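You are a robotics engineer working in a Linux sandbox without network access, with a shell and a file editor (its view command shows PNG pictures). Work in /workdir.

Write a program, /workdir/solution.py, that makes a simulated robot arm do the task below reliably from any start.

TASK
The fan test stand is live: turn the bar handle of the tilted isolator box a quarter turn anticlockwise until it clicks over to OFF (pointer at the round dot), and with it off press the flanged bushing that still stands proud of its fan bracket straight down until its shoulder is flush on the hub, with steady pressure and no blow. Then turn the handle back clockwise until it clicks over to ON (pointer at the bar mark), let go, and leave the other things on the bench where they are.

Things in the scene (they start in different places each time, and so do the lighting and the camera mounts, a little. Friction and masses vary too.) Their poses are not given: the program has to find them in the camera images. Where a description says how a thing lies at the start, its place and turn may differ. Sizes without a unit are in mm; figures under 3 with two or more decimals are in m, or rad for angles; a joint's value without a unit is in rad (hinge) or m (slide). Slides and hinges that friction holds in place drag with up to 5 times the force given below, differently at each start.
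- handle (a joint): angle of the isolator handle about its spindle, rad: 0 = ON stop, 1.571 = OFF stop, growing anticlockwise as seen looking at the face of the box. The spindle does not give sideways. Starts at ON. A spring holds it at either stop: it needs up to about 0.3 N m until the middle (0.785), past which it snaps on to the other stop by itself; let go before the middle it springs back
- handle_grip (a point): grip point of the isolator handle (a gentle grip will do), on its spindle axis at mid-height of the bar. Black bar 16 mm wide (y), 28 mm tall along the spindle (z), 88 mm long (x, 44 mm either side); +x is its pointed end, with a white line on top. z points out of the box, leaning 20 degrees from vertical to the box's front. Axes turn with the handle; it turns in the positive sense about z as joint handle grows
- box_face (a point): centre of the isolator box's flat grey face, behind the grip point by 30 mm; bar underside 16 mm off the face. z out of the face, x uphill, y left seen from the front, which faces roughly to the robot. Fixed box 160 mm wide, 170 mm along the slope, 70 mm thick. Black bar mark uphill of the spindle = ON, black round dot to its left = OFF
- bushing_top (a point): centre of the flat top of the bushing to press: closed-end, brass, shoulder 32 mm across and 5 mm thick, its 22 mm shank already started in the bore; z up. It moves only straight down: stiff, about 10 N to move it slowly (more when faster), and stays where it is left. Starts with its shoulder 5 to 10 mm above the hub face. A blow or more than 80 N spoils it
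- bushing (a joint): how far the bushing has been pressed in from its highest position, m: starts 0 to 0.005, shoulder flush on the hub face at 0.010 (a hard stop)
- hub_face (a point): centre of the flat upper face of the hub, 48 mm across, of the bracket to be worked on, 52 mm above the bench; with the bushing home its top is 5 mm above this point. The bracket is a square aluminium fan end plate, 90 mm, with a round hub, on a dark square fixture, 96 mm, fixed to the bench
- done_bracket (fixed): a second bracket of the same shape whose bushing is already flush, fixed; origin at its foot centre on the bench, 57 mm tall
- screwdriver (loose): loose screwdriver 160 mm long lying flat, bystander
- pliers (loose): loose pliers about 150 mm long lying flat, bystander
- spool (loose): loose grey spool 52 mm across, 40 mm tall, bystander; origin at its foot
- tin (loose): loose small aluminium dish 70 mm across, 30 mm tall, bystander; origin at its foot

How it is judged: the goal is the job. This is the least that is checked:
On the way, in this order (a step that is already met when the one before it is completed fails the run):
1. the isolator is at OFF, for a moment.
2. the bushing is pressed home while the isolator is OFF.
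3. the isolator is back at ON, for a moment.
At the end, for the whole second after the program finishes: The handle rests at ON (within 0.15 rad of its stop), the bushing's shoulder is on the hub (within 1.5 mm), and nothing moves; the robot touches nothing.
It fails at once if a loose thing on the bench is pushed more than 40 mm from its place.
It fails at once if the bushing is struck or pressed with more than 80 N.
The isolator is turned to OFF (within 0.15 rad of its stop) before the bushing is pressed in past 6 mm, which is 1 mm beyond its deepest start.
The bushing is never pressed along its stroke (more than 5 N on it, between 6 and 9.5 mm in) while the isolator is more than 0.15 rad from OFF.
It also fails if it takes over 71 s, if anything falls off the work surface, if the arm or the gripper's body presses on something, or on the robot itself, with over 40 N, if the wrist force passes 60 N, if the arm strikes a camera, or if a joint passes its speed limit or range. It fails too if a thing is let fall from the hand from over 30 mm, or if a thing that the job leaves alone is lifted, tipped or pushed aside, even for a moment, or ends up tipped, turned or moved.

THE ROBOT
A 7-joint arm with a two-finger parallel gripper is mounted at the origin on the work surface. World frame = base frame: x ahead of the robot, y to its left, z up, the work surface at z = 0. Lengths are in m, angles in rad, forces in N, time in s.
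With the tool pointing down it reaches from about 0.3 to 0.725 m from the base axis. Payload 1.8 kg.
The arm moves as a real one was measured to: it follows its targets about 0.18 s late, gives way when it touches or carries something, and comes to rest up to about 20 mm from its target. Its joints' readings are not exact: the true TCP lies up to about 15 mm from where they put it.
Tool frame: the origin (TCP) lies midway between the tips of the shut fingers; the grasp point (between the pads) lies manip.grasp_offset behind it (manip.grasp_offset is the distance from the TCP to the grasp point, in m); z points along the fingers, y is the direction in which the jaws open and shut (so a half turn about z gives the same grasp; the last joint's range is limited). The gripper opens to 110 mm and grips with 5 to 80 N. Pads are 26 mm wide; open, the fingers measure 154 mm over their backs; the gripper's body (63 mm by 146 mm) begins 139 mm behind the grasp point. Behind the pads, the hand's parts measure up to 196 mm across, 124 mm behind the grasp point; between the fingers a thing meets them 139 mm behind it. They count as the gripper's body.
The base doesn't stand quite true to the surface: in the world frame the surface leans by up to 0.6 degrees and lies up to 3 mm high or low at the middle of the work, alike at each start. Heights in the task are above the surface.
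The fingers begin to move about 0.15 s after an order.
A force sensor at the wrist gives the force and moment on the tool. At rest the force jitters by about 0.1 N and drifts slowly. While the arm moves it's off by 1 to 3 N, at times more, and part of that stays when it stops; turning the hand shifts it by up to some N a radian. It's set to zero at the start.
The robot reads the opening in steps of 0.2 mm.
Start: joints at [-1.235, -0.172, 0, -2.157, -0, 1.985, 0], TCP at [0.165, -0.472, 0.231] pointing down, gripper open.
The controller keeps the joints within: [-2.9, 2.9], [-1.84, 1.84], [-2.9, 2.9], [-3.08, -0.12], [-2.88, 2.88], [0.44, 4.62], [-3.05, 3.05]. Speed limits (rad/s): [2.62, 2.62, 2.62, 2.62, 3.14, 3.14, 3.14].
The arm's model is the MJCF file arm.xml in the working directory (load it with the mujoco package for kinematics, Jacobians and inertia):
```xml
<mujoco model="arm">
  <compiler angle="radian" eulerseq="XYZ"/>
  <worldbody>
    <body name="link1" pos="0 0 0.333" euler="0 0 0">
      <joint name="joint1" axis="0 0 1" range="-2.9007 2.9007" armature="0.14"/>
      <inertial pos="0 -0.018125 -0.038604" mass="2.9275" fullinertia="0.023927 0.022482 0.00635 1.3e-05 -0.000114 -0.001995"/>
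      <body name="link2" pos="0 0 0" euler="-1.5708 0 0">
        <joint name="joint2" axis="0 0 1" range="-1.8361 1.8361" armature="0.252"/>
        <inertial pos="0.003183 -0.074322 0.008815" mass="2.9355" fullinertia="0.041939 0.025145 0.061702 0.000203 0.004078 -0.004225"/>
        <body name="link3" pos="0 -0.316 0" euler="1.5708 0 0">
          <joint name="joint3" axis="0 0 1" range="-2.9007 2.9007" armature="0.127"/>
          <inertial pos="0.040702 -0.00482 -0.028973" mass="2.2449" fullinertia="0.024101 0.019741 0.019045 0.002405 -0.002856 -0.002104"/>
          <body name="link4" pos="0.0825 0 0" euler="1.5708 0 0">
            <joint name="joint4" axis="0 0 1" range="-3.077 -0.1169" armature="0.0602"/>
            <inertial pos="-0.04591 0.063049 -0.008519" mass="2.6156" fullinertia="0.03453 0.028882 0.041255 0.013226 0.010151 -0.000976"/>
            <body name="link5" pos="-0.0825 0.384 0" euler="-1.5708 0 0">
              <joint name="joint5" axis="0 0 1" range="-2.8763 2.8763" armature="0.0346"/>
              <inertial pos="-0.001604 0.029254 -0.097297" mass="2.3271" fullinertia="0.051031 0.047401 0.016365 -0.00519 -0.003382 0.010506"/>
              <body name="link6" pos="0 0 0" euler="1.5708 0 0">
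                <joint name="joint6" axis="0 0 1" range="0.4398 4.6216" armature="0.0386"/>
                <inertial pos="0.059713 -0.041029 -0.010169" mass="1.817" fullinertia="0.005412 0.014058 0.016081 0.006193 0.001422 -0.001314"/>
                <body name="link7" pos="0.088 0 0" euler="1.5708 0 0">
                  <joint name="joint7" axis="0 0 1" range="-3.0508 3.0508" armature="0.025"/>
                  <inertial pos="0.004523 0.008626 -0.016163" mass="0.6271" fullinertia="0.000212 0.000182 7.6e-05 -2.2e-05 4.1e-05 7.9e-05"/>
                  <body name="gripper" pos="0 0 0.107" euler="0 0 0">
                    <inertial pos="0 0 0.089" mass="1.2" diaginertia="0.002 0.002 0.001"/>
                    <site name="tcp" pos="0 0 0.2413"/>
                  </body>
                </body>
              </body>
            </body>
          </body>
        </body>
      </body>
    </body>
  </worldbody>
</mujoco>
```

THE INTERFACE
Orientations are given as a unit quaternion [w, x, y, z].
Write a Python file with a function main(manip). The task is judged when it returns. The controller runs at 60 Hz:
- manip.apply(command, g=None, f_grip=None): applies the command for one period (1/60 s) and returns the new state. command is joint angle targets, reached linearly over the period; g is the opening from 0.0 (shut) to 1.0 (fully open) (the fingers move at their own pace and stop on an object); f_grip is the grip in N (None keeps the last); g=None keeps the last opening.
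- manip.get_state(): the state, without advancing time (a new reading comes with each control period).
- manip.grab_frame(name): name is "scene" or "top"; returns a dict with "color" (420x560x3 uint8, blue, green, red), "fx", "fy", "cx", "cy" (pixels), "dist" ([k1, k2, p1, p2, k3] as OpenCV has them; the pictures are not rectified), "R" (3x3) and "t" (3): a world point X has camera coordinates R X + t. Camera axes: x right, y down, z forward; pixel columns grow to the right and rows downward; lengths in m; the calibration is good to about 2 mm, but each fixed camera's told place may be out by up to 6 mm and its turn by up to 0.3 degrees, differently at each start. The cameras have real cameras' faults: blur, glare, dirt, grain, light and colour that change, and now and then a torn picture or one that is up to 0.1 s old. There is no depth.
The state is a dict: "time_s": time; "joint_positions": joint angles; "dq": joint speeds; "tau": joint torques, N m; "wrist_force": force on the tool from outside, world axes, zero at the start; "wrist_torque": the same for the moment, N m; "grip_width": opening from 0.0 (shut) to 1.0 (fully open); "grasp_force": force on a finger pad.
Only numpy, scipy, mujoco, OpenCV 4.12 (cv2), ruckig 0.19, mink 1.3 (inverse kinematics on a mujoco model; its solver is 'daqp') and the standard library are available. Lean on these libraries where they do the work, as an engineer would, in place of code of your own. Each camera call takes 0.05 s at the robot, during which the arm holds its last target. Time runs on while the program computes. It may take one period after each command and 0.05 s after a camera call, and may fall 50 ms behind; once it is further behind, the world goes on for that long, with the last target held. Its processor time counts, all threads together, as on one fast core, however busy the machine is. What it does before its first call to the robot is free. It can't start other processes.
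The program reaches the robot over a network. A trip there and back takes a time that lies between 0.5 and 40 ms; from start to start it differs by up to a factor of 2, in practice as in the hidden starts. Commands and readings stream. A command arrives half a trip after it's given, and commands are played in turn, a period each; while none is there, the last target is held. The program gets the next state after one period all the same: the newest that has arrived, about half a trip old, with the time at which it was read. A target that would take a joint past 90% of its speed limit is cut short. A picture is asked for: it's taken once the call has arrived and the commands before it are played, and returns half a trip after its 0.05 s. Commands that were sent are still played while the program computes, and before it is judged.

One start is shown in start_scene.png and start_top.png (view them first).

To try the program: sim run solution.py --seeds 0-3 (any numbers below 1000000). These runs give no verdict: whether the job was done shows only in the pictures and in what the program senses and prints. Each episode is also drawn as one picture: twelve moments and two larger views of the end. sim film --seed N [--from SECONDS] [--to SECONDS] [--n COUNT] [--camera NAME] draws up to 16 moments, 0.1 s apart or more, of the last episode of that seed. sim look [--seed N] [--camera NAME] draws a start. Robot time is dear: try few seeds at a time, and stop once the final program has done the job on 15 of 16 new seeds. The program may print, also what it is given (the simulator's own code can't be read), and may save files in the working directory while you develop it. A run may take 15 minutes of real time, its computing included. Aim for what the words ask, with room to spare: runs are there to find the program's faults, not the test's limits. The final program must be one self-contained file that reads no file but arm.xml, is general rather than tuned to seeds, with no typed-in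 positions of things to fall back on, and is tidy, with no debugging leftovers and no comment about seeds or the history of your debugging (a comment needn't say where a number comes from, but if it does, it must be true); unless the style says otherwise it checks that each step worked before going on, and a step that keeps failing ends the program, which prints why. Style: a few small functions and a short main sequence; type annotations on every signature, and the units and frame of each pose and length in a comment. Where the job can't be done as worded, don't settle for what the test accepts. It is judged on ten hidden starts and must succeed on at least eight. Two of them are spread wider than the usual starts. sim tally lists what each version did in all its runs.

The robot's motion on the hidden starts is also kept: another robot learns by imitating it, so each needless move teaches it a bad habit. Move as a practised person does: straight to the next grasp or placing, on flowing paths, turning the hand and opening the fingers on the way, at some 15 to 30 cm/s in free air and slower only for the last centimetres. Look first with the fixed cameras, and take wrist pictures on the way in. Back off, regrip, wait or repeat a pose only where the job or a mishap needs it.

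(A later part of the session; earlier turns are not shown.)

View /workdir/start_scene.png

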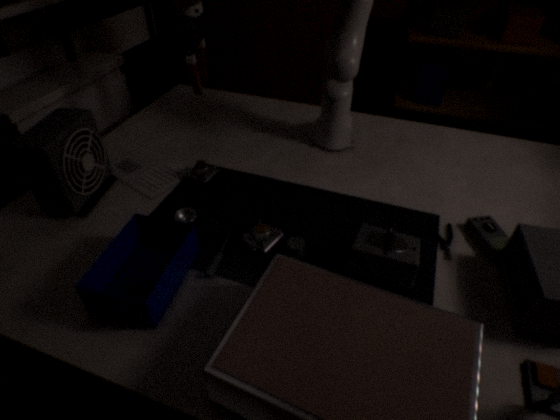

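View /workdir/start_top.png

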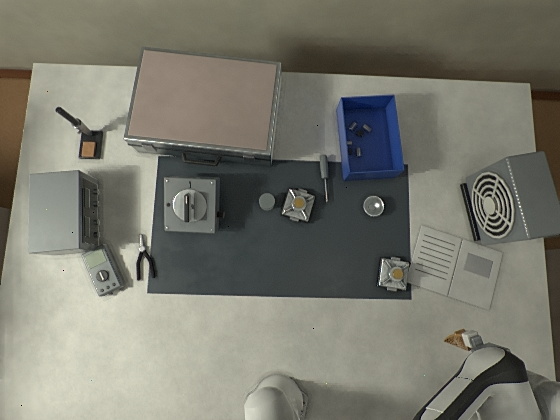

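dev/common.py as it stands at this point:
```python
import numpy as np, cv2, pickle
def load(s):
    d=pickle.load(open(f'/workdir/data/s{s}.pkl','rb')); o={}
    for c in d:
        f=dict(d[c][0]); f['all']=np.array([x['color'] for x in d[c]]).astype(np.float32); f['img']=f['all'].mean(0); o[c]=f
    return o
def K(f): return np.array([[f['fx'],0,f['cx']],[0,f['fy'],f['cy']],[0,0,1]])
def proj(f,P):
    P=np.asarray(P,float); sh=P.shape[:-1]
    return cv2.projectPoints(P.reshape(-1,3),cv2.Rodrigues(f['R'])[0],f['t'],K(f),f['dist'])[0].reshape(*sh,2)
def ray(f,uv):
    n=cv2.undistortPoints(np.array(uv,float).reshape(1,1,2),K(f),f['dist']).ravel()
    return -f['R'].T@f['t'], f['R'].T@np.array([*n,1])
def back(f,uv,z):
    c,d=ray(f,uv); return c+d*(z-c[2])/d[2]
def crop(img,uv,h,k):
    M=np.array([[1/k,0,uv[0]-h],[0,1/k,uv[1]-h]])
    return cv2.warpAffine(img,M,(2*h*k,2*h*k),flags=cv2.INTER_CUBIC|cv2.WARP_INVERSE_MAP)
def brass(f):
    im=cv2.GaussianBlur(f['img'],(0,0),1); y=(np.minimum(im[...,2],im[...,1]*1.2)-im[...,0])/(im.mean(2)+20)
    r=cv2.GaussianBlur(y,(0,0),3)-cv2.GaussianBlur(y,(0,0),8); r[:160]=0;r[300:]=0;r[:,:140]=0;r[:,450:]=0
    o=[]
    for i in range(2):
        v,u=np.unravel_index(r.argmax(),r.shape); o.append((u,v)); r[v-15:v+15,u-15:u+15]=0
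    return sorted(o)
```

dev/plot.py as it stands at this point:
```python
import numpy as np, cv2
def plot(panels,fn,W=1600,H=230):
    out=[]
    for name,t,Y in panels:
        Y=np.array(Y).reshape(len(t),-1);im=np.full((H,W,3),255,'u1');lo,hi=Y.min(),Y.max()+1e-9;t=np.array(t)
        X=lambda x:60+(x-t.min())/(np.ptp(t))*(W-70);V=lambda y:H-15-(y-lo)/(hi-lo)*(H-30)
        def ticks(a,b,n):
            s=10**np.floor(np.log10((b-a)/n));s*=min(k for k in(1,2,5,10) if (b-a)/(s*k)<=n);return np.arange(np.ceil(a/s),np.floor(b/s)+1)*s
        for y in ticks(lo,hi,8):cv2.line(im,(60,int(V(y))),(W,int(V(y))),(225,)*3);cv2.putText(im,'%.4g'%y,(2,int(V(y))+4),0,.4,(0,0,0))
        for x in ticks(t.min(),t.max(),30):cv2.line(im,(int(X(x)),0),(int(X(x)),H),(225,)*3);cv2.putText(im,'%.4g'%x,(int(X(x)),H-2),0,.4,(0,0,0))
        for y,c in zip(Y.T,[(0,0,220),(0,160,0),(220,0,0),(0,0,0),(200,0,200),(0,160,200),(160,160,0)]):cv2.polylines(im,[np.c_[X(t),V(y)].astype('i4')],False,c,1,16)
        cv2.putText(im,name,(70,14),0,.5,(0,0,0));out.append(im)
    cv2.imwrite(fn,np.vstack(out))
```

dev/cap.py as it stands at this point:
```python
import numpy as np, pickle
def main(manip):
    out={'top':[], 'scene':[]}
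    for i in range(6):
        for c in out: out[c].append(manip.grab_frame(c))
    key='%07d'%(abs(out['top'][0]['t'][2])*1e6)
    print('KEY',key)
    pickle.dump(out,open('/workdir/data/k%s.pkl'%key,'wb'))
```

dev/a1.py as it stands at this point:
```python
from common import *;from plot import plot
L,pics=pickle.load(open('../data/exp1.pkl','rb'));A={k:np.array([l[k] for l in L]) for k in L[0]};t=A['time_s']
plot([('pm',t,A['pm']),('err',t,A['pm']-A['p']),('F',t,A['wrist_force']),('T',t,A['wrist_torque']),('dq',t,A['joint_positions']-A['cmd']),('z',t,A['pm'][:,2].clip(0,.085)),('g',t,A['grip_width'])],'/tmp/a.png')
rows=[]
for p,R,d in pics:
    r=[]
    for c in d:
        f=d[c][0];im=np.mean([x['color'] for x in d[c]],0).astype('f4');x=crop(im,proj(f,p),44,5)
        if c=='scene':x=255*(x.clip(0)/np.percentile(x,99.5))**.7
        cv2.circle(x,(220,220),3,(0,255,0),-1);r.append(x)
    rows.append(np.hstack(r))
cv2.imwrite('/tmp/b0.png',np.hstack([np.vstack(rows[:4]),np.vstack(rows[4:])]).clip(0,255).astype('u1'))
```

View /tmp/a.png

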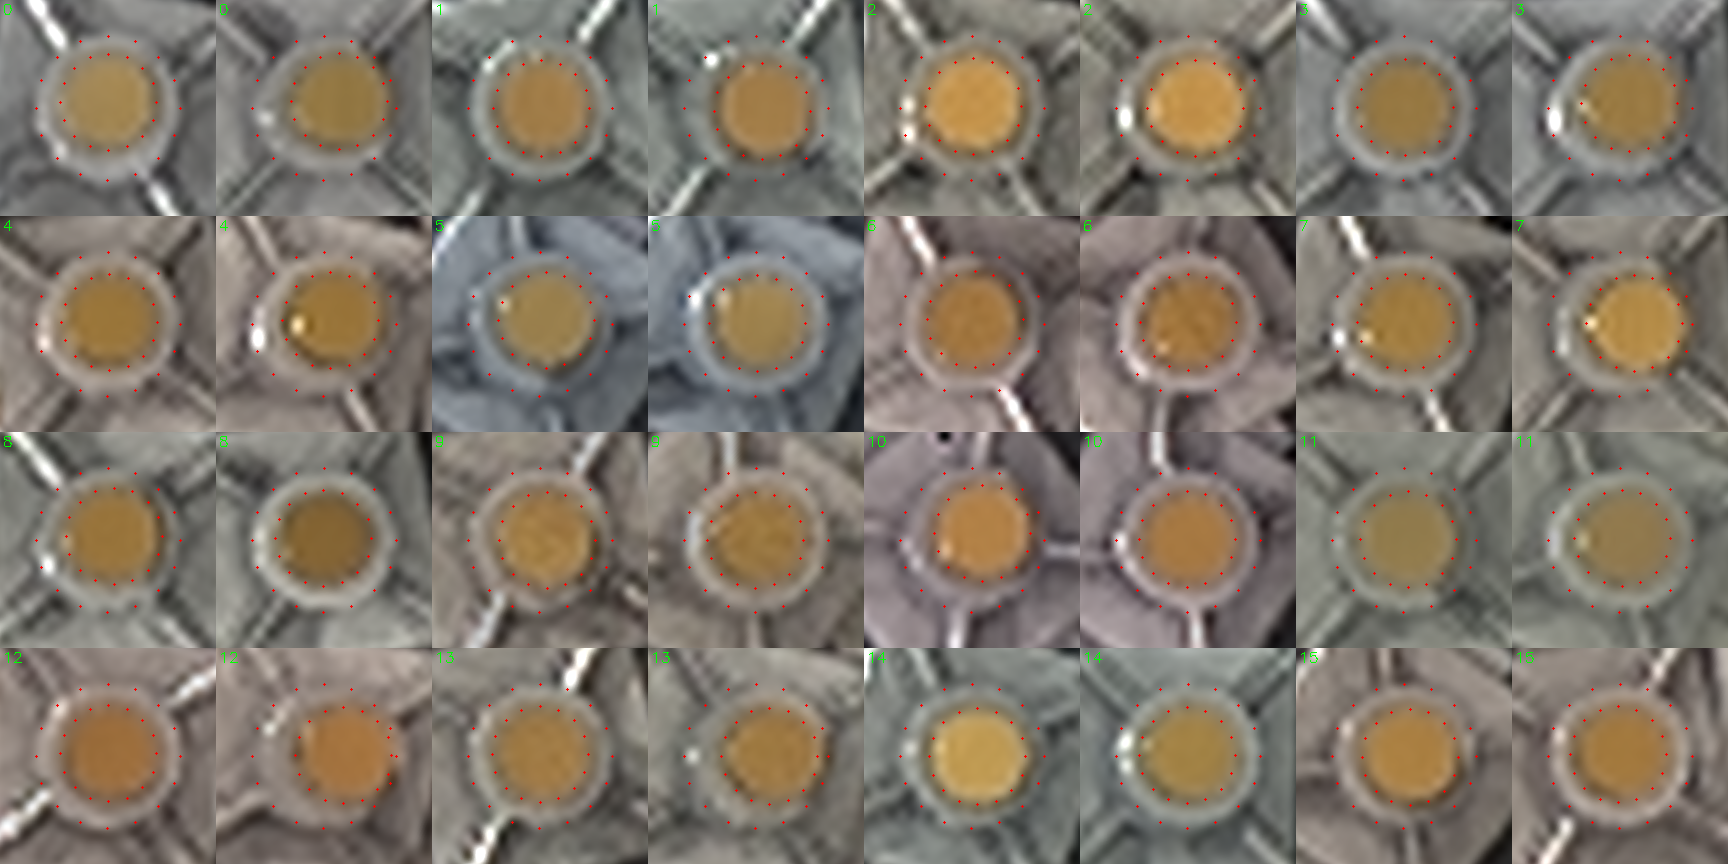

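```bash
cd /workdir; cat > solution.py <<'E'
"""Switch the isolator OFF, press the proud bushing home, switch the isolator back ON.

Units are m, rad, N and s. Poses are in the world (robot base) frame unless noted.
Box frame: origin at the centre of the face, x uphill, y to the left, z out of the face.
Tool frame: origin at the fingertips (TCP), z along the fingers, y along the jaws' travel.
"""
from collections import deque
from collections.abc import Callable, Iterator
from typing import Any, NamedTuple

import cv2
import mink
import mujoco
import numpy as np
import ruckig
from scipy.interpolate import BPoly
from scipy.ndimage import map_coordinates
from scipy.optimize import minimize
from scipy.spatial.transform import Rotation

Array = np.ndarray

DT = 1 / 60                   # s, control period
LAG_STEPS = 12                # control periods by which the arm trails its targets
FULL_OPENING = 0.110          # m, between the jaws
FREE_SPEED = 0.27             # m/s
ATTEMPTS = 3

FACE_HEIGHT = 0.092           # m, centre of the box's face above the bench
FACE_TILT = np.radians(20)    # rad, of the face's normal from the vertical
BAR_WIDTH = 0.016             # m
TIP_OFF_FACE = 0.020          # m, box z of the fingertips when they hold the bar
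BAR_OPENING = 0.070           # m, between the jaws as they pass the bar
GRIP_FORCE = 30.0             # N
ON, OFF = 0.0, np.pi / 2      # rad, handle angle about box z

HUB_HEIGHT = 0.052            # m, above the bench
HUB_RADIUS = 0.024            # m
SHOULDER_RADIUS = 0.016       # m
HIGHEST_TOP = 0.067           # m, top of a bushing that stands fully proud, above the bench
PRESS_SPEED = 0.015           # m/s
PRESS_LIMIT = 54.0            # N, on the wrist
FLEX = 5e-5                   # m/N, give of the arm that its joint readings show as travel

UP = np.array([0.0, 0.0, 1.0])
FINGERS_DOWN = Rotation.from_euler("x", np.pi)


class StepFailed(Exception):
    """A step of the job could not be done."""


class Pose(NamedTuple):
    pos: Array      # m, world frame
    rot: Rotation   # own axes to world axes


# ---------------------------------------------------------------- seeing

class TopView:
    """A denoised, undistorted picture from the top camera, sampled at world points."""

    def __init__(self, manip: Any) -> None:
        frames = [manip.grab_frame("top") for _ in range(6)]
        f = frames[0]
        colour = np.sort([x["color"] for x in frames], axis=0)[1:-1].mean(0, dtype=np.float32)
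        lens = np.array([[f["fx"], 0, f["cx"]], [0, f["fy"], f["cy"]], [0, 0, 1]])
        doubled = np.diag([2, 2, 1]) @ lens
        size = (2 * colour.shape[1], 2 * colour.shape[0])
        maps = cv2.initUndistortRectifyMap(lens, f["dist"], None, doubled, size, cv2.CV_32FC1)
        colour = cv2.remap(colour, *maps, cv2.INTER_CUBIC).clip(0) + 10
        self.light = cv2.GaussianBlur(np.log(colour.mean(2)), (0, 0), 1.2)
        self.brass = cv2.GaussianBlur(np.log(colour[..., 2] / colour[..., 0]), (0, 0), 1.4)
        self.matrix = doubled @ np.c_[f["R"], f["t"]]
        self.eye = -f["R"].T @ f["t"]  # m, world frame

    def contrast(self, image: Array, high: Array, low: Array) -> Array:
        """The image's values at the world points `high` less those at `low` (m, [..., 3])."""
        pixels = np.stack([high, low]) @ self.matrix[:, :3].T + self.matrix[:, 3]
        u, v, w = np.moveaxis(pixels, -1, 0)
        values = map_coordinates(image, [v / w, u / w], order=1)
        return values[0] - values[1]


def ring(radius: float, count: int, centre: tuple[float, ...] = (0, 0, 0)) -> Array:
    """Points on a circle about z (m, in the frame of `centre`)."""
    angle = np.linspace(0, 2 * np.pi, count, endpoint=False)
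    return centre + radius * np.c_[np.cos(angle), np.sin(angle), 0 * angle]


def work_area(height: float, spacing: float) -> Array:
    """A grid of world points (m) over the part of the bench that the arm can reach."""
    x, y = np.mgrid[0.28:0.76:spacing, -0.6:0.6:spacing].reshape(2, -1)
    return np.c_[x, y, np.full_like(x, height)][np.hypot(x, y) < 0.76]


def climb(score: Callable[[Array], float], start: Array, steps: list[float]) -> Array:
    """The maximum of `score` near `start`."""
    options = {"initial_simplex": np.vstack([start, start + np.diag(steps)]), "xatol": 5e-5}
    return minimize(lambda x: -score(x), start, method="Nelder-Mead", options=options).x


def face_pattern() -> tuple[Array, Array, Array]:
    """Pairs of a lighter and a darker point on the box at ON (m, box frame), and their weights."""
    def line(x: tuple[float, float], y: tuple[float, float], z: float = 0.0) -> Array:
        return np.linspace((x[0], y[0], z), (x[1], y[1], z), 6)

    dot, along = (0, 0.066, 0), (-0.07, 0.07)
    parts = [(ring(0.049, 24, (0, 0, 0.003)), ring(0.055, 24, (0, 0, 0.003)), 1.0),   # dial
             (ring(0.010, 8, dot), ring(0.002, 8, dot), 1.0),                         # OFF dot
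             (line((-0.082,) * 2, along), line((-0.088,) * 2, along), 0.7)]           # front edge
    for s in (1, -1):
        mark, bar = (0.057, 0.074), (-0.035, 0.02)
        parts += [(line(mark, (s * 0.006,) * 2), line(mark, (0, 0)), 0.5),            # ON mark
                  (line(bar, (s * 0.016,) * 2, 0.036), line(bar, (s * 0.004,) * 2, 0.04), 0.4),
                  (line(along, (s * 0.077,) * 2), line(along, (s * 0.083,) * 2), 0.5)]  # side edge
        parts += [(ring(0, 4, screw), ring(0.006, 4, screw), 0.25)
                  for screw in ((0.075, s * 0.07, 0.001), (-0.075, s * 0.07, 0.001))]
    light, dark, weights = zip(*parts)
    return (np.vstack(light), np.vstack(dark),
            np.concatenate([np.full(len(p), w / len(p)) for p, w in zip(light, weights)]))


def find_box(view: TopView) -> Pose:
    """Pose of the box frame: the best match of its face among the places that show a dial."""
    light, dark, weights = face_pattern()

    def turn(yaw: float) -> Rotation:
        return Rotation.from_euler("ZY", [yaw, -FACE_TILT])

    def match(places: Array, yaw: float, part: slice = slice(None)) -> Array:
        high, low = (places[..., None, :] + turn(yaw).apply(p[part]) for p in (light, dark))
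        return np.tanh(view.contrast(view.light, high, low) / 0.35) @ weights[part] / weights.sum()

    def refined(x: Array) -> float:
        return float(match(np.r_[x[:2], FACE_HEIGHT], x[2]))

    places = work_area(FACE_HEIGHT, 0.004)
    places = places[np.argsort(match(places, 0, slice(24)))[-150:]]
    yaws = np.radians(np.arange(-72, 73, 4))
    scores = np.array([match(places, yaw) for yaw in yaws])
    i, j = np.unravel_index(scores.argmax(), scores.shape)
    best = climb(refined, np.r_[places[j, :2], yaws[i]], [0.002, 0.002, 0.03])
    if refined(best) < 0.35:
        raise StepFailed("the isolator box is not to be seen")
    return Pose(np.r_[best[:2], FACE_HEIGHT], turn(best[2]))


def fit_circle(view: TopView, image: Array, near: Array, radius: float, scale: float) -> Array:
    """Centre (m, world) of the level disc that stands out in `image`, at the height of `near`."""
    inner, outer = ring(radius - 0.002, 48), ring(radius + 0.002, 48)

    def rim(xy: Array) -> float:
        centre = np.r_[xy, near[2]]
        return np.tanh(view.contrast(image, centre + inner, centre + outer) / scale).mean()

    return np.r_[climb(rim, near[:2], [0.001, 0.001]), near[2]]


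def find_bushings(view: TopView) -> list[Array]:
    """Hub face centres (m, world) of both brackets, the one whose bushing looks proud first.

    A bushing that stands proud appears shifted on its hub, away from the camera.
    """
    places = work_area(HUB_HEIGHT, 0.004)[:, None]
    scores = view.contrast(view.brass, places + ring(0.008, 8), places + ring(0.023, 8)).min(1)
    found = []
    for _ in range(2):
        if scores.max() < 0.1:
            raise StepFailed("the two brass bushings are not to be seen")
        near = places[scores.argmax(), 0]
        scores[np.linalg.norm(places[:, 0] - near, axis=1) < 0.07] = 0
        shoulder = fit_circle(view, view.brass, near, SHOULDER_RADIUS, 2.0)
        hub = fit_circle(view, view.light, shoulder, HUB_RADIUS, 0.3)
        slant = (hub - view.eye)[:2] / (view.eye[2] - hub[2])  # shift per unit of height
        dividing_shift = 0.008 * slant  # m, between those of a flush and a proud bushing
        found.append((((shoulder - hub)[:2] - dividing_shift) @ slant, hub))
    return [hub for _, hub in sorted(found, key=lambda item: -item[0])]


# ---------------------------------------------------------------- moving

class Arm:
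    """Cartesian control of the TCP, with a trim that takes out the arm's sag and friction."""

    def __init__(self, manip: Any, model: mujoco.MjModel) -> None:
        self.manip = manip
        self.command, self.reading = mink.Configuration(model), mink.Configuration(model)
        self.tcp_task = mink.FrameTask("tcp", "site", position_cost=1.0, orientation_cost=0.3)
        self.elbow_task = mink.PostureTask(model, cost=[0, 0, 0.03, 0, 0, 0, 0])
        self.elbow_task.set_target(np.zeros(7))
        self.limits = [mink.ConfigurationLimit(model, min_distance_from_limits=0.05)]
        self.read(manip.get_state())
        self.command.update(self.reading.q)
        self.goal = self.pose
        self.past_goals = deque([self.goal], maxlen=LAG_STEPS)
        self.trim_pos, self.trim_rot = np.zeros(3), np.zeros(3)  # m and rad, world axes
        self.opening = FULL_OPENING                              # m, as ordered

    def read(self, state: dict[str, Any]) -> None:
        self.reading.update(state["joint_positions"])
        tcp = self.reading.get_transform_frame_to_world("tcp", "site")
        self.pose = Pose(tcp.translation(), Rotation.from_matrix(tcp.rotation().as_matrix()))
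        self.force = state["wrist_force"]                  # N, world axes
        self.width = state["grip_width"] * FULL_OPENING    # m

    def step(self, goal: Pose, in_contact: bool = False) -> None:
        """Aim at `goal` for one period. In contact the position trim is held."""
        self.goal, due = goal, self.past_goals[0]
        self.past_goals.append(goal)
        self.trim_rot += 2.0 * DT * (due.rot * self.pose.rot.inv()).as_rotvec().clip(-0.03, 0.03)
        if not in_contact:
            self.trim_pos += 2.0 * DT * (due.pos - self.pose.pos).clip(-0.008, 0.008)
        rot = mink.SO3.from_matrix((Rotation.from_rotvec(self.trim_rot) * goal.rot).as_matrix())
        self.tcp_task.set_target(mink.SE3.from_rotation_and_translation(rot, goal.pos + self.trim_pos))
        speeds = mink.solve_ik(self.command, [self.tcp_task, self.elbow_task], DT, "daqp", 1e-6,
                               limits=self.limits)
        self.command.integrate_inplace(speeds, DT)
        self.read(self.manip.apply(self.command.q, self.opening / FULL_OPENING, GRIP_FORCE))

    def comply(self, rot: Rotation) -> None:
        """Aim at the orientation `rot` for one period, and let the thing held place the TCP."""
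        self.step(Pose(self.goal.pos + 4.0 * DT * (self.pose.pos - self.goal.pos), rot), True)


def profile(legs: list[tuple[float, float, float]], accel: float) -> Iterator[float]:
    """Jerk-limited progress from rest, per period. Legs are (end, top speed, speed at the end)."""
    planner, plan, out = ruckig.Ruckig(1, DT), ruckig.InputParameter(1), ruckig.OutputParameter(1)
    plan.current_position, plan.max_acceleration, plan.max_jerk = [0.0], [accel], [6 * accel]
    for end, top_speed, end_speed in legs:
        plan.target_position, plan.max_velocity, plan.target_velocity = [end], [top_speed], [end_speed]
        result = ruckig.Result.Working
        while result == ruckig.Result.Working:
            result = planner.update(plan, out)
            out.pass_to_input(plan)
            yield out.new_position[0]


def travel(arm: Arm, goal: Pose, opening: float, leave: float, enter: float,
           enter_speed: float, end_speed: float = 0.0) -> None:
    """Move to `goal` in one sweep, turning the hand and setting the jaws (m) on the way.

    The first `leave` and the last `enter` metres run straight along the fingers.
    """
    start = arm.goal
    out, back = start.rot.apply(-UP), goal.rot.apply(-UP)
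    first, last = start.pos + leave * out, goal.pos + enter * back
    bow = min(0.07, 0.4 * np.linalg.norm(last - first))  # m
    corners = np.array([first, first + bow * out * (leave > 0), last + bow * back, last])
    points = np.vstack([start.pos, BPoly(corners[:, None], [0, 1])(np.linspace(0, 1, 200)), goal.pos])
    arc = np.r_[0, np.linalg.norm(np.diff(points, axis=0), axis=1).cumsum()]
    turn = (goal.rot * start.rot.inv()).as_rotvec()
    for s in profile([(arc[-2], FREE_SPEED, enter_speed), (arc[-1], enter_speed, end_speed)], 0.6):
        share = np.interp(s, [arc[1], arc[-2]], [0, 1])
        if share > 0.25:
            arm.opening = opening
        arm.step(Pose(np.array([np.interp(s, arc, axis) for axis in points.T]),
                      Rotation.from_rotvec(share ** 2 * (3 - 2 * share) * turn) * start.rot))


def withdraw(arm: Arm, distance: float) -> None:
    """Back off along the fingers by `distance` (m) and come to rest."""
    start = arm.goal
    for s in [*profile([(distance, FREE_SPEED, 0.0)], 0.6), *[distance] * 2 * LAG_STEPS]:
        arm.step(Pose(start.pos - s * start.rot.apply(UP), start.rot))


# ---------------------------------------------------------------- the job

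def grip_rotation(box: Pose, angle: float) -> Rotation:
    """Tool orientation (world) that holds the bar at the handle angle `angle` (rad)."""
    return box.rot * Rotation.from_euler("z", angle) * FINGERS_DOWN


def set_jaws(arm: Arm, opening: float) -> None:
    """Order the opening (m) at the handle and wait until the fingers have stopped."""
    arm.opening, widths = opening, []
    while len(widths) < 18 or (np.ptp(widths[-5:]) > 0.0005 and len(widths) < 90):
        arm.comply(arm.goal.rot)
        widths.append(arm.width)


def holds_bar(arm: Arm) -> bool:
    """Whether the bar lies flat between the pads; askew, it would wedge them apart."""
    return abs(arm.width - BAR_WIDTH) < 0.003


def switch(arm: Arm, box: Pose, start: float, end: float, leave: float) -> Array:
    """Turn the handle from `start` to `end` (rad) and let go.

    Returns where the joint readings put the spindle, less where `box` has it (m, world axes).
    """
    for attempt in range(ATTEMPTS):
        tips = box.pos + box.rot.apply(UP) * (TIP_OFF_FACE - 0.005 * attempt)
        opening = FULL_OPENING if attempt else BAR_OPENING
        travel(arm, Pose(tips, grip_rotation(box, start)), opening, leave, 0.04, 0.06)
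        set_jaws(arm, 0.0)
        gripped, turned = arm.pose, False
        if holds_bar(arm):
            sweep = abs(end - start) - 0.03  # rad; the spring takes the handle on to its stop
            for s in [*profile([(sweep, 1.3, 0.0)], 4.0), *[sweep] * LAG_STEPS]:
                arm.comply(grip_rotation(box, start + np.sign(end - start) * s))
            missing = (arm.pose.rot.inv() * grip_rotation(box, end)).magnitude()
            turned = holds_bar(arm) and missing < 0.15
        # Each grip centres the hand across the bar, so the two together fix the spindle.
        error = sum(((held.pos - tips) @ held.rot.apply([0, 1, 0])) * held.rot.apply([0, 1, 0])
                    for held in (gripped, arm.pose))
        width = arm.width
        set_jaws(arm, BAR_OPENING)
        if turned:
            return error
        print(f"handle not turned; the jaws stood at {1000 * width:.1f} mm")
        leave = 0.06
    raise StepFailed(f"the handle could not be turned to {'OFF' if end == OFF else 'ON'}")


def push_home(arm: Arm) -> float:
    """Go straight down and press steadily until a hard stop; return the stroke made (m)."""
    goal, zero = arm.goal, []
    for _ in range(LAG_STEPS):
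        goal = Pose(goal.pos - PRESS_SPEED * DT * UP, goal.rot)
        arm.step(goal)
        zero.append(arm.force)
    zero = np.median(zero, axis=0)  # N
    heights, forces = [], []        # m and N, since first touch
    while arm.pose.pos[2] > HUB_HEIGHT - 0.025:
        force = arm.force - zero
        if heights or force[2] > 4.0:
            heights.append(arm.pose.pos[2] + FLEX * force[2])
            forces.append(force[2])
            last_moved = np.argmax(np.array(heights) < heights[-1] + 0.0007)
            stroke = heights[0] - heights[-1]
            stopped = stroke > 0.003 and forces[-1] > forces[last_moved] + 18.0
            if stopped or np.linalg.norm(force) > PRESS_LIMIT:
                return stroke
        give = 0.003 * force * [1, 1, 0] if heights else 0.0  # m/s, keeps the push vertical
        goal = Pose(goal.pos + DT * (give - PRESS_SPEED * UP), goal.rot)
        arm.step(goal, bool(heights))
    return 0.0


def ease_off(arm: Arm) -> None:
    """Take the load off by bringing the goal back to where the TCP is."""
    loaded, relief = arm.goal, arm.pose.pos - arm.goal.pos
    for share in profile([(1.0, 3.0, 0.0)], 20.0):
        arm.step(Pose(loaded.pos + share * relief, loaded.rot), True)


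def press_bushing(arm: Arm, hubs: list[Array]) -> None:
    """Press with the shut fingertips; a bushing that does not yield is the finished one."""
    for hub in hubs:
        rot = Rotation.from_euler("z", 0.5) * FINGERS_DOWN
        above = Pose(np.r_[hub[:2], HIGHEST_TOP + 0.016], rot)
        travel(arm, above, 0.0, 0.03, 0.015, 0.05, PRESS_SPEED)
        stroke = push_home(arm)
        ease_off(arm)
        print(f"pressed at {hub[:2].round(3)}: stroke {1000 * stroke:.1f} mm")
        if 0.003 < stroke < 0.013:
            return
    raise StepFailed("neither bushing went home; the isolator is left OFF")


def main(manip: Any) -> None:
    arm = Arm(manip, mujoco.MjModel.from_xml_path("arm.xml"))
    try:
        view = TopView(manip)
        box, hubs = find_box(view), find_bushings(view)
        error = switch(arm, box, ON, OFF, leave=0.0)
        press_bushing(arm, [hub + error for hub in hubs])
        switch(arm, Pose(box.pos + error, box.rot), OFF, ON, leave=0.03)
        print("done: bushing home, isolator ON")
    except StepFailed as reason:
        print(f"stopped: {reason}")
    withdraw(arm, 0.07)
E
cat > dev/tp.py <<'E'
import sys,pickle,time,glob,re;sys.path.insert(0,'/workdir')
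import numpy as np, solution as S
class Fake:
    def __init__(s,d):s.it=iter(d['top'])
    def grab_frame(s,n):return next(s.it)
if __name__=='__main__':
  for s in sorted(int(re.search(r's(\d+)',f)[1]) for f in glob.glob('/workdir/data/s*.pkl')):
    t=time.process_time();v=S.TopView(Fake(pickle.load(open(f'/workdir/data/s{s}.pkl','rb'))));b=S.find_box(v);h=S.find_bushings(v)
    print(s,b.pos.round(4),b.rot.as_euler('ZYX')[0].round(3),h[0].round(3),h[1].round(3),round(time.process_time()-t,2))
E
OMP_NUM_THREADS=1 python dev/tp.py
```

```text
0 [0.5212 0.2082 0.092 ] -0.44 [ 0.501 -0.325  0.052] [0.605 0.021 0.052] 0.69
1 [0.4369 0.2589 0.092 ] 0.338 [ 0.384 -0.293  0.052] [ 0.496 -0.161  0.052] 0.47
2 [0.5375 0.1868 0.092 ] 0.08 [ 0.467 -0.204  0.052] [ 0.585 -0.06   0.052] 0.43
3 [0.587  0.1374 0.092 ] 0.193 [ 0.583 -0.298  0.052] [ 0.524 -0.064  0.052] 0.42
4 [0.5847 0.1235 0.092 ] -0.207 [ 0.57  -0.379  0.052] [ 0.593 -0.118  0.052] 0.46
5 [0.5165 0.1812 0.092 ] 0.077 [ 0.533 -0.158  0.052] [ 0.445 -0.348  0.052] 0.45
6 [0.4963 0.2634 0.092 ] 0.003 [ 0.471 -0.012  0.052] [ 0.488 -0.325  0.052] 0.46
7 [0.4551 0.2114 0.092 ] -0.27 [ 0.409 -0.3    0.052] [ 0.522 -0.16   0.052] 0.5
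8 [0.4929 0.1544 0.092 ] -0.072 [ 0.512 -0.059  0.052] [ 0.456 -0.26   0.052] 0.45
9 [0.5053 0.2803 0.092 ] 0.1 [ 0.443 -0.111  0.052] [ 0.537 -0.384  0.052] 0.42
10 [0.5582 0.1595 0.092 ] -0.156 [ 0.599 -0.206  0.052] [ 0.432 -0.215  0.052] 0.52
11 [0.5476 0.1167 0.092 ] -0.1 [ 0.425 -0.092  0.052] [ 0.443 -0.413  0.052] 0.41
12 [0.4485 0.3069 0.092 ] 0.313 [ 0.441 -0.367  0.052] [ 0.503 -0.14   0.052] 0.49
13 [0.5861 0.1477 0.092 ] -0.194 [ 0.53  -0.384  0.052] [ 0.425 -0.182  0.052] 0.46
14 [0.472  0.1206 0.092 ] -0.185 [ 0.422 -0.177  0.052] [ 0.587 -0.338  0.052] 0.45
15 [0.5097 0.2011 0.092 ] -0.549 [ 0.436 -0.199  0.052] [ 0.582 -0.376  0.052] 0.47
```

```bash
cd /workdir; cat > dev/tail.py <<'E'


import pickle as _pk
_main=main;_L=[];_E=[];_F=[];_P=[];_st={}
class _Rec:
    def __init__(s,m):s.m=m
    def get_state(s):return s.m.get_state()
    def apply(s,*a):
        _st['s']=s.m.apply(*a);return _st['s']
    def grab_frame(s,n):
        _F.append(s.m.grab_frame(n));return _F[-1]
_step=Arm.step
def _s2(a,g,c=False):
    _step(a,g,c);_L.append(dict(_st['s'],p=g.pos,r=g.rot.as_rotvec(),pm=a.pose.pos,er=(a.pose.rot*g.rot.inv()).as_rotvec(),rm=a.pose.rot.as_rotvec(),trim=a.trim_pos.copy()))
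Arm.step=_s2
def _wrap(n):
    f=globals()[n]
    def g(*a,**k):
        i=len(_L)
        if SNAP and n=='ease_off':_P.append((a[0].pose.pos,[a[0].manip.m.grab_frame('scene') for _ in range(4)]))
        r=f(*a,**k);_E.append((n,i,len(_L),(r.pos,r.rot.as_rotvec()) if isinstance(r,Pose) else r))
        if n=='switch':print('error',(r*1e3).round(1))
        return r
    globals()[n]=g
for _n in 'travel switch push_home set_jaws ease_off find_box find_bushings'.split():_wrap(_n)
def main(manip):
    try:_main(_Rec(manip))
    finally:
        key='%07d'%(abs(_F[0]['t'][2])*1e6);print('KEY',key)
        end={c:[manip.grab_frame(c) for _ in range(4)] for c in('top','scene')}
        _pk.dump(dict(top=_F,L=_L,E=_E,P=_P,end=end),open('/workdir/data/k%s.pkl'%key,'wb'))
E
cat > dev/run.sh <<'E'
cd /workdir; (cat ${SRC:-solution.py}; echo "SNAP=${SNAP:-0}"; cat dev/tail.py) > dev/rec.py
sim run dev/rec.py --seeds $1 | tee /tmp/out | grep -v -E "KEY|printed:" | sed 's/(forces smoothed.*limit)//'
python - <<'P'
import re,os
for s,k in re.findall(r'seed (\d+): .*?KEY (\d+)',open('/tmp/out').read(),re.S): os.rename(f'data/k{k}.pkl',f'data/r{s}.pkl')
P
E
cat > dev/a2.py <<'E'
import sys
from common import *;from plot import plot
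D=pickle.load(open(f'../data/r{sys.argv[1]}.pkl','rb'));L=D['L'];A={k:np.array([l[k] for l in L]) for k in L[0]};t=A['time_s']
v=np.linalg.norm(A['pm'][6:]-A['pm'][:-6],axis=1)*10
plot([('pm',t,A['pm']),('speed',t[3:-3],v),('err lagged',t[12:],(A['pm'][12:]-A['p'][:-12]).clip(-.02,.02)),('rot err',t,A['er'].clip(-.06,.06)),('F',t,A['wrist_force']),('q',t,A['joint_positions']),('z',t,A['pm'][:,2].clip(0,.085)),('g',t,(A['grip_width']*110).clip(10,25))],'/tmp/a.png',H=200)
E
SNAP=1 bash dev/run.sh 0-1; cd dev; python a2.py 0
```

View /tmp/a.png

```text
seed 0: ran (26.77 s, 0.2 s of it while the program computed)
  peaks : {'wrist_N': 31.29, 'joint_speed': 0.45}
    error [4.  2.7 0.9]
    pressed at [ 0.505 -0.323]: stroke 10.7 mm
    error [ 0.2 -0.1  0.1]
    done: bushing home, isolator ON
seed 1: ran (27.08 s, 0.23 s of it while the program computed)
  peaks : {'wrist_N': 37.82, 'joint_speed': 0.46}
    error [10.5 -1.6  3.6]
    pressed at [ 0.394 -0.294]: stroke 7.9 mm
    error [0.1 0.1 0. ]
    done: bushing home, isolator ON
seed 0 drawn, picture: /workdir/pics/film_19_0.png
seed 1 drawn, picture: /workdir/pics/film_19_1.png
2 run
```

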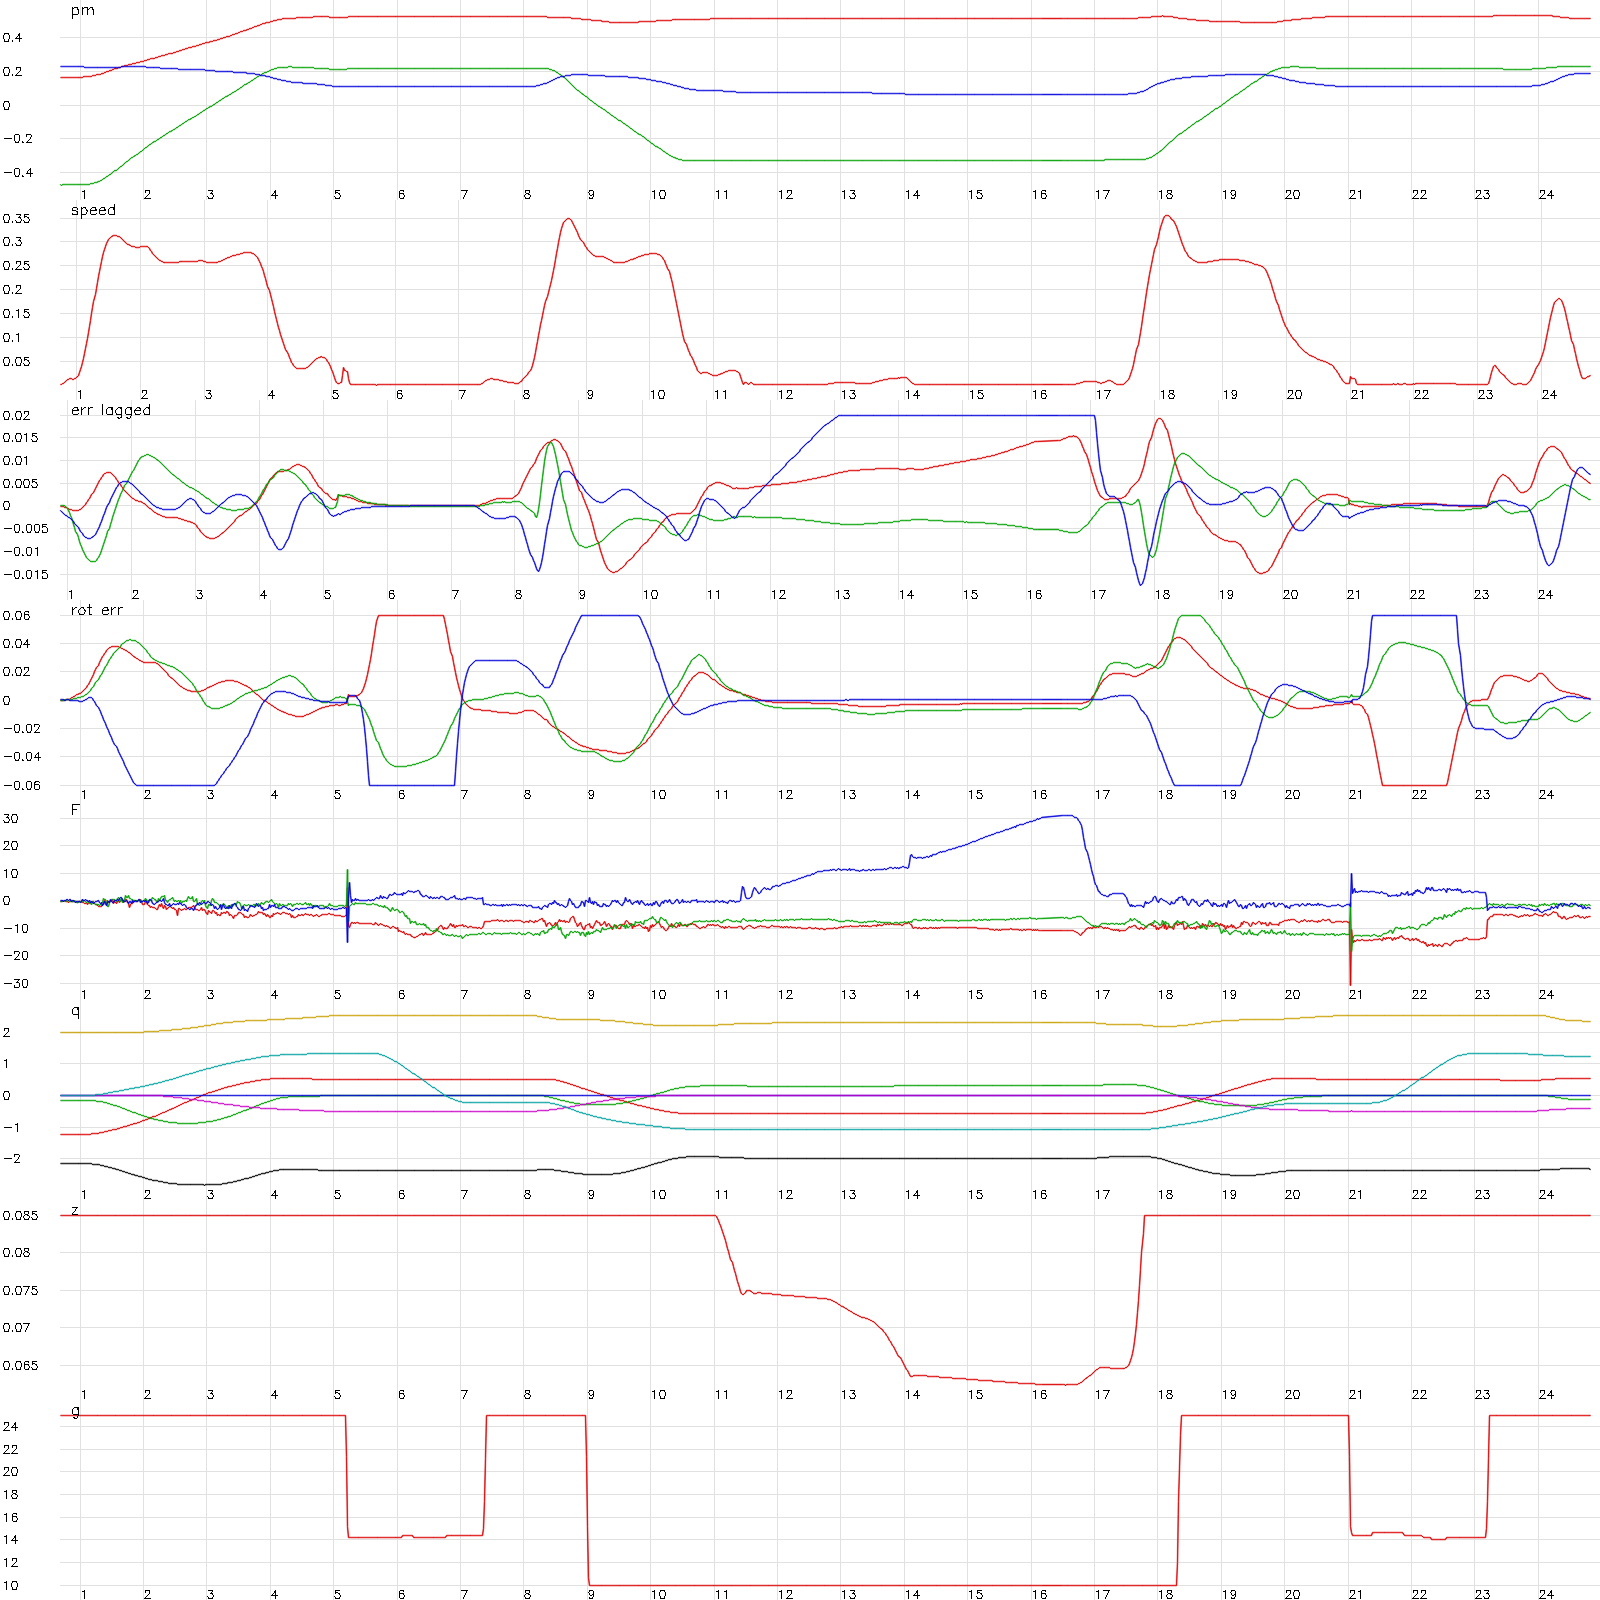

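View /workdir/pics/film_19_0.png

```bash
cd /workdir/dev; python a2.py 1
```

View /tmp/a.png

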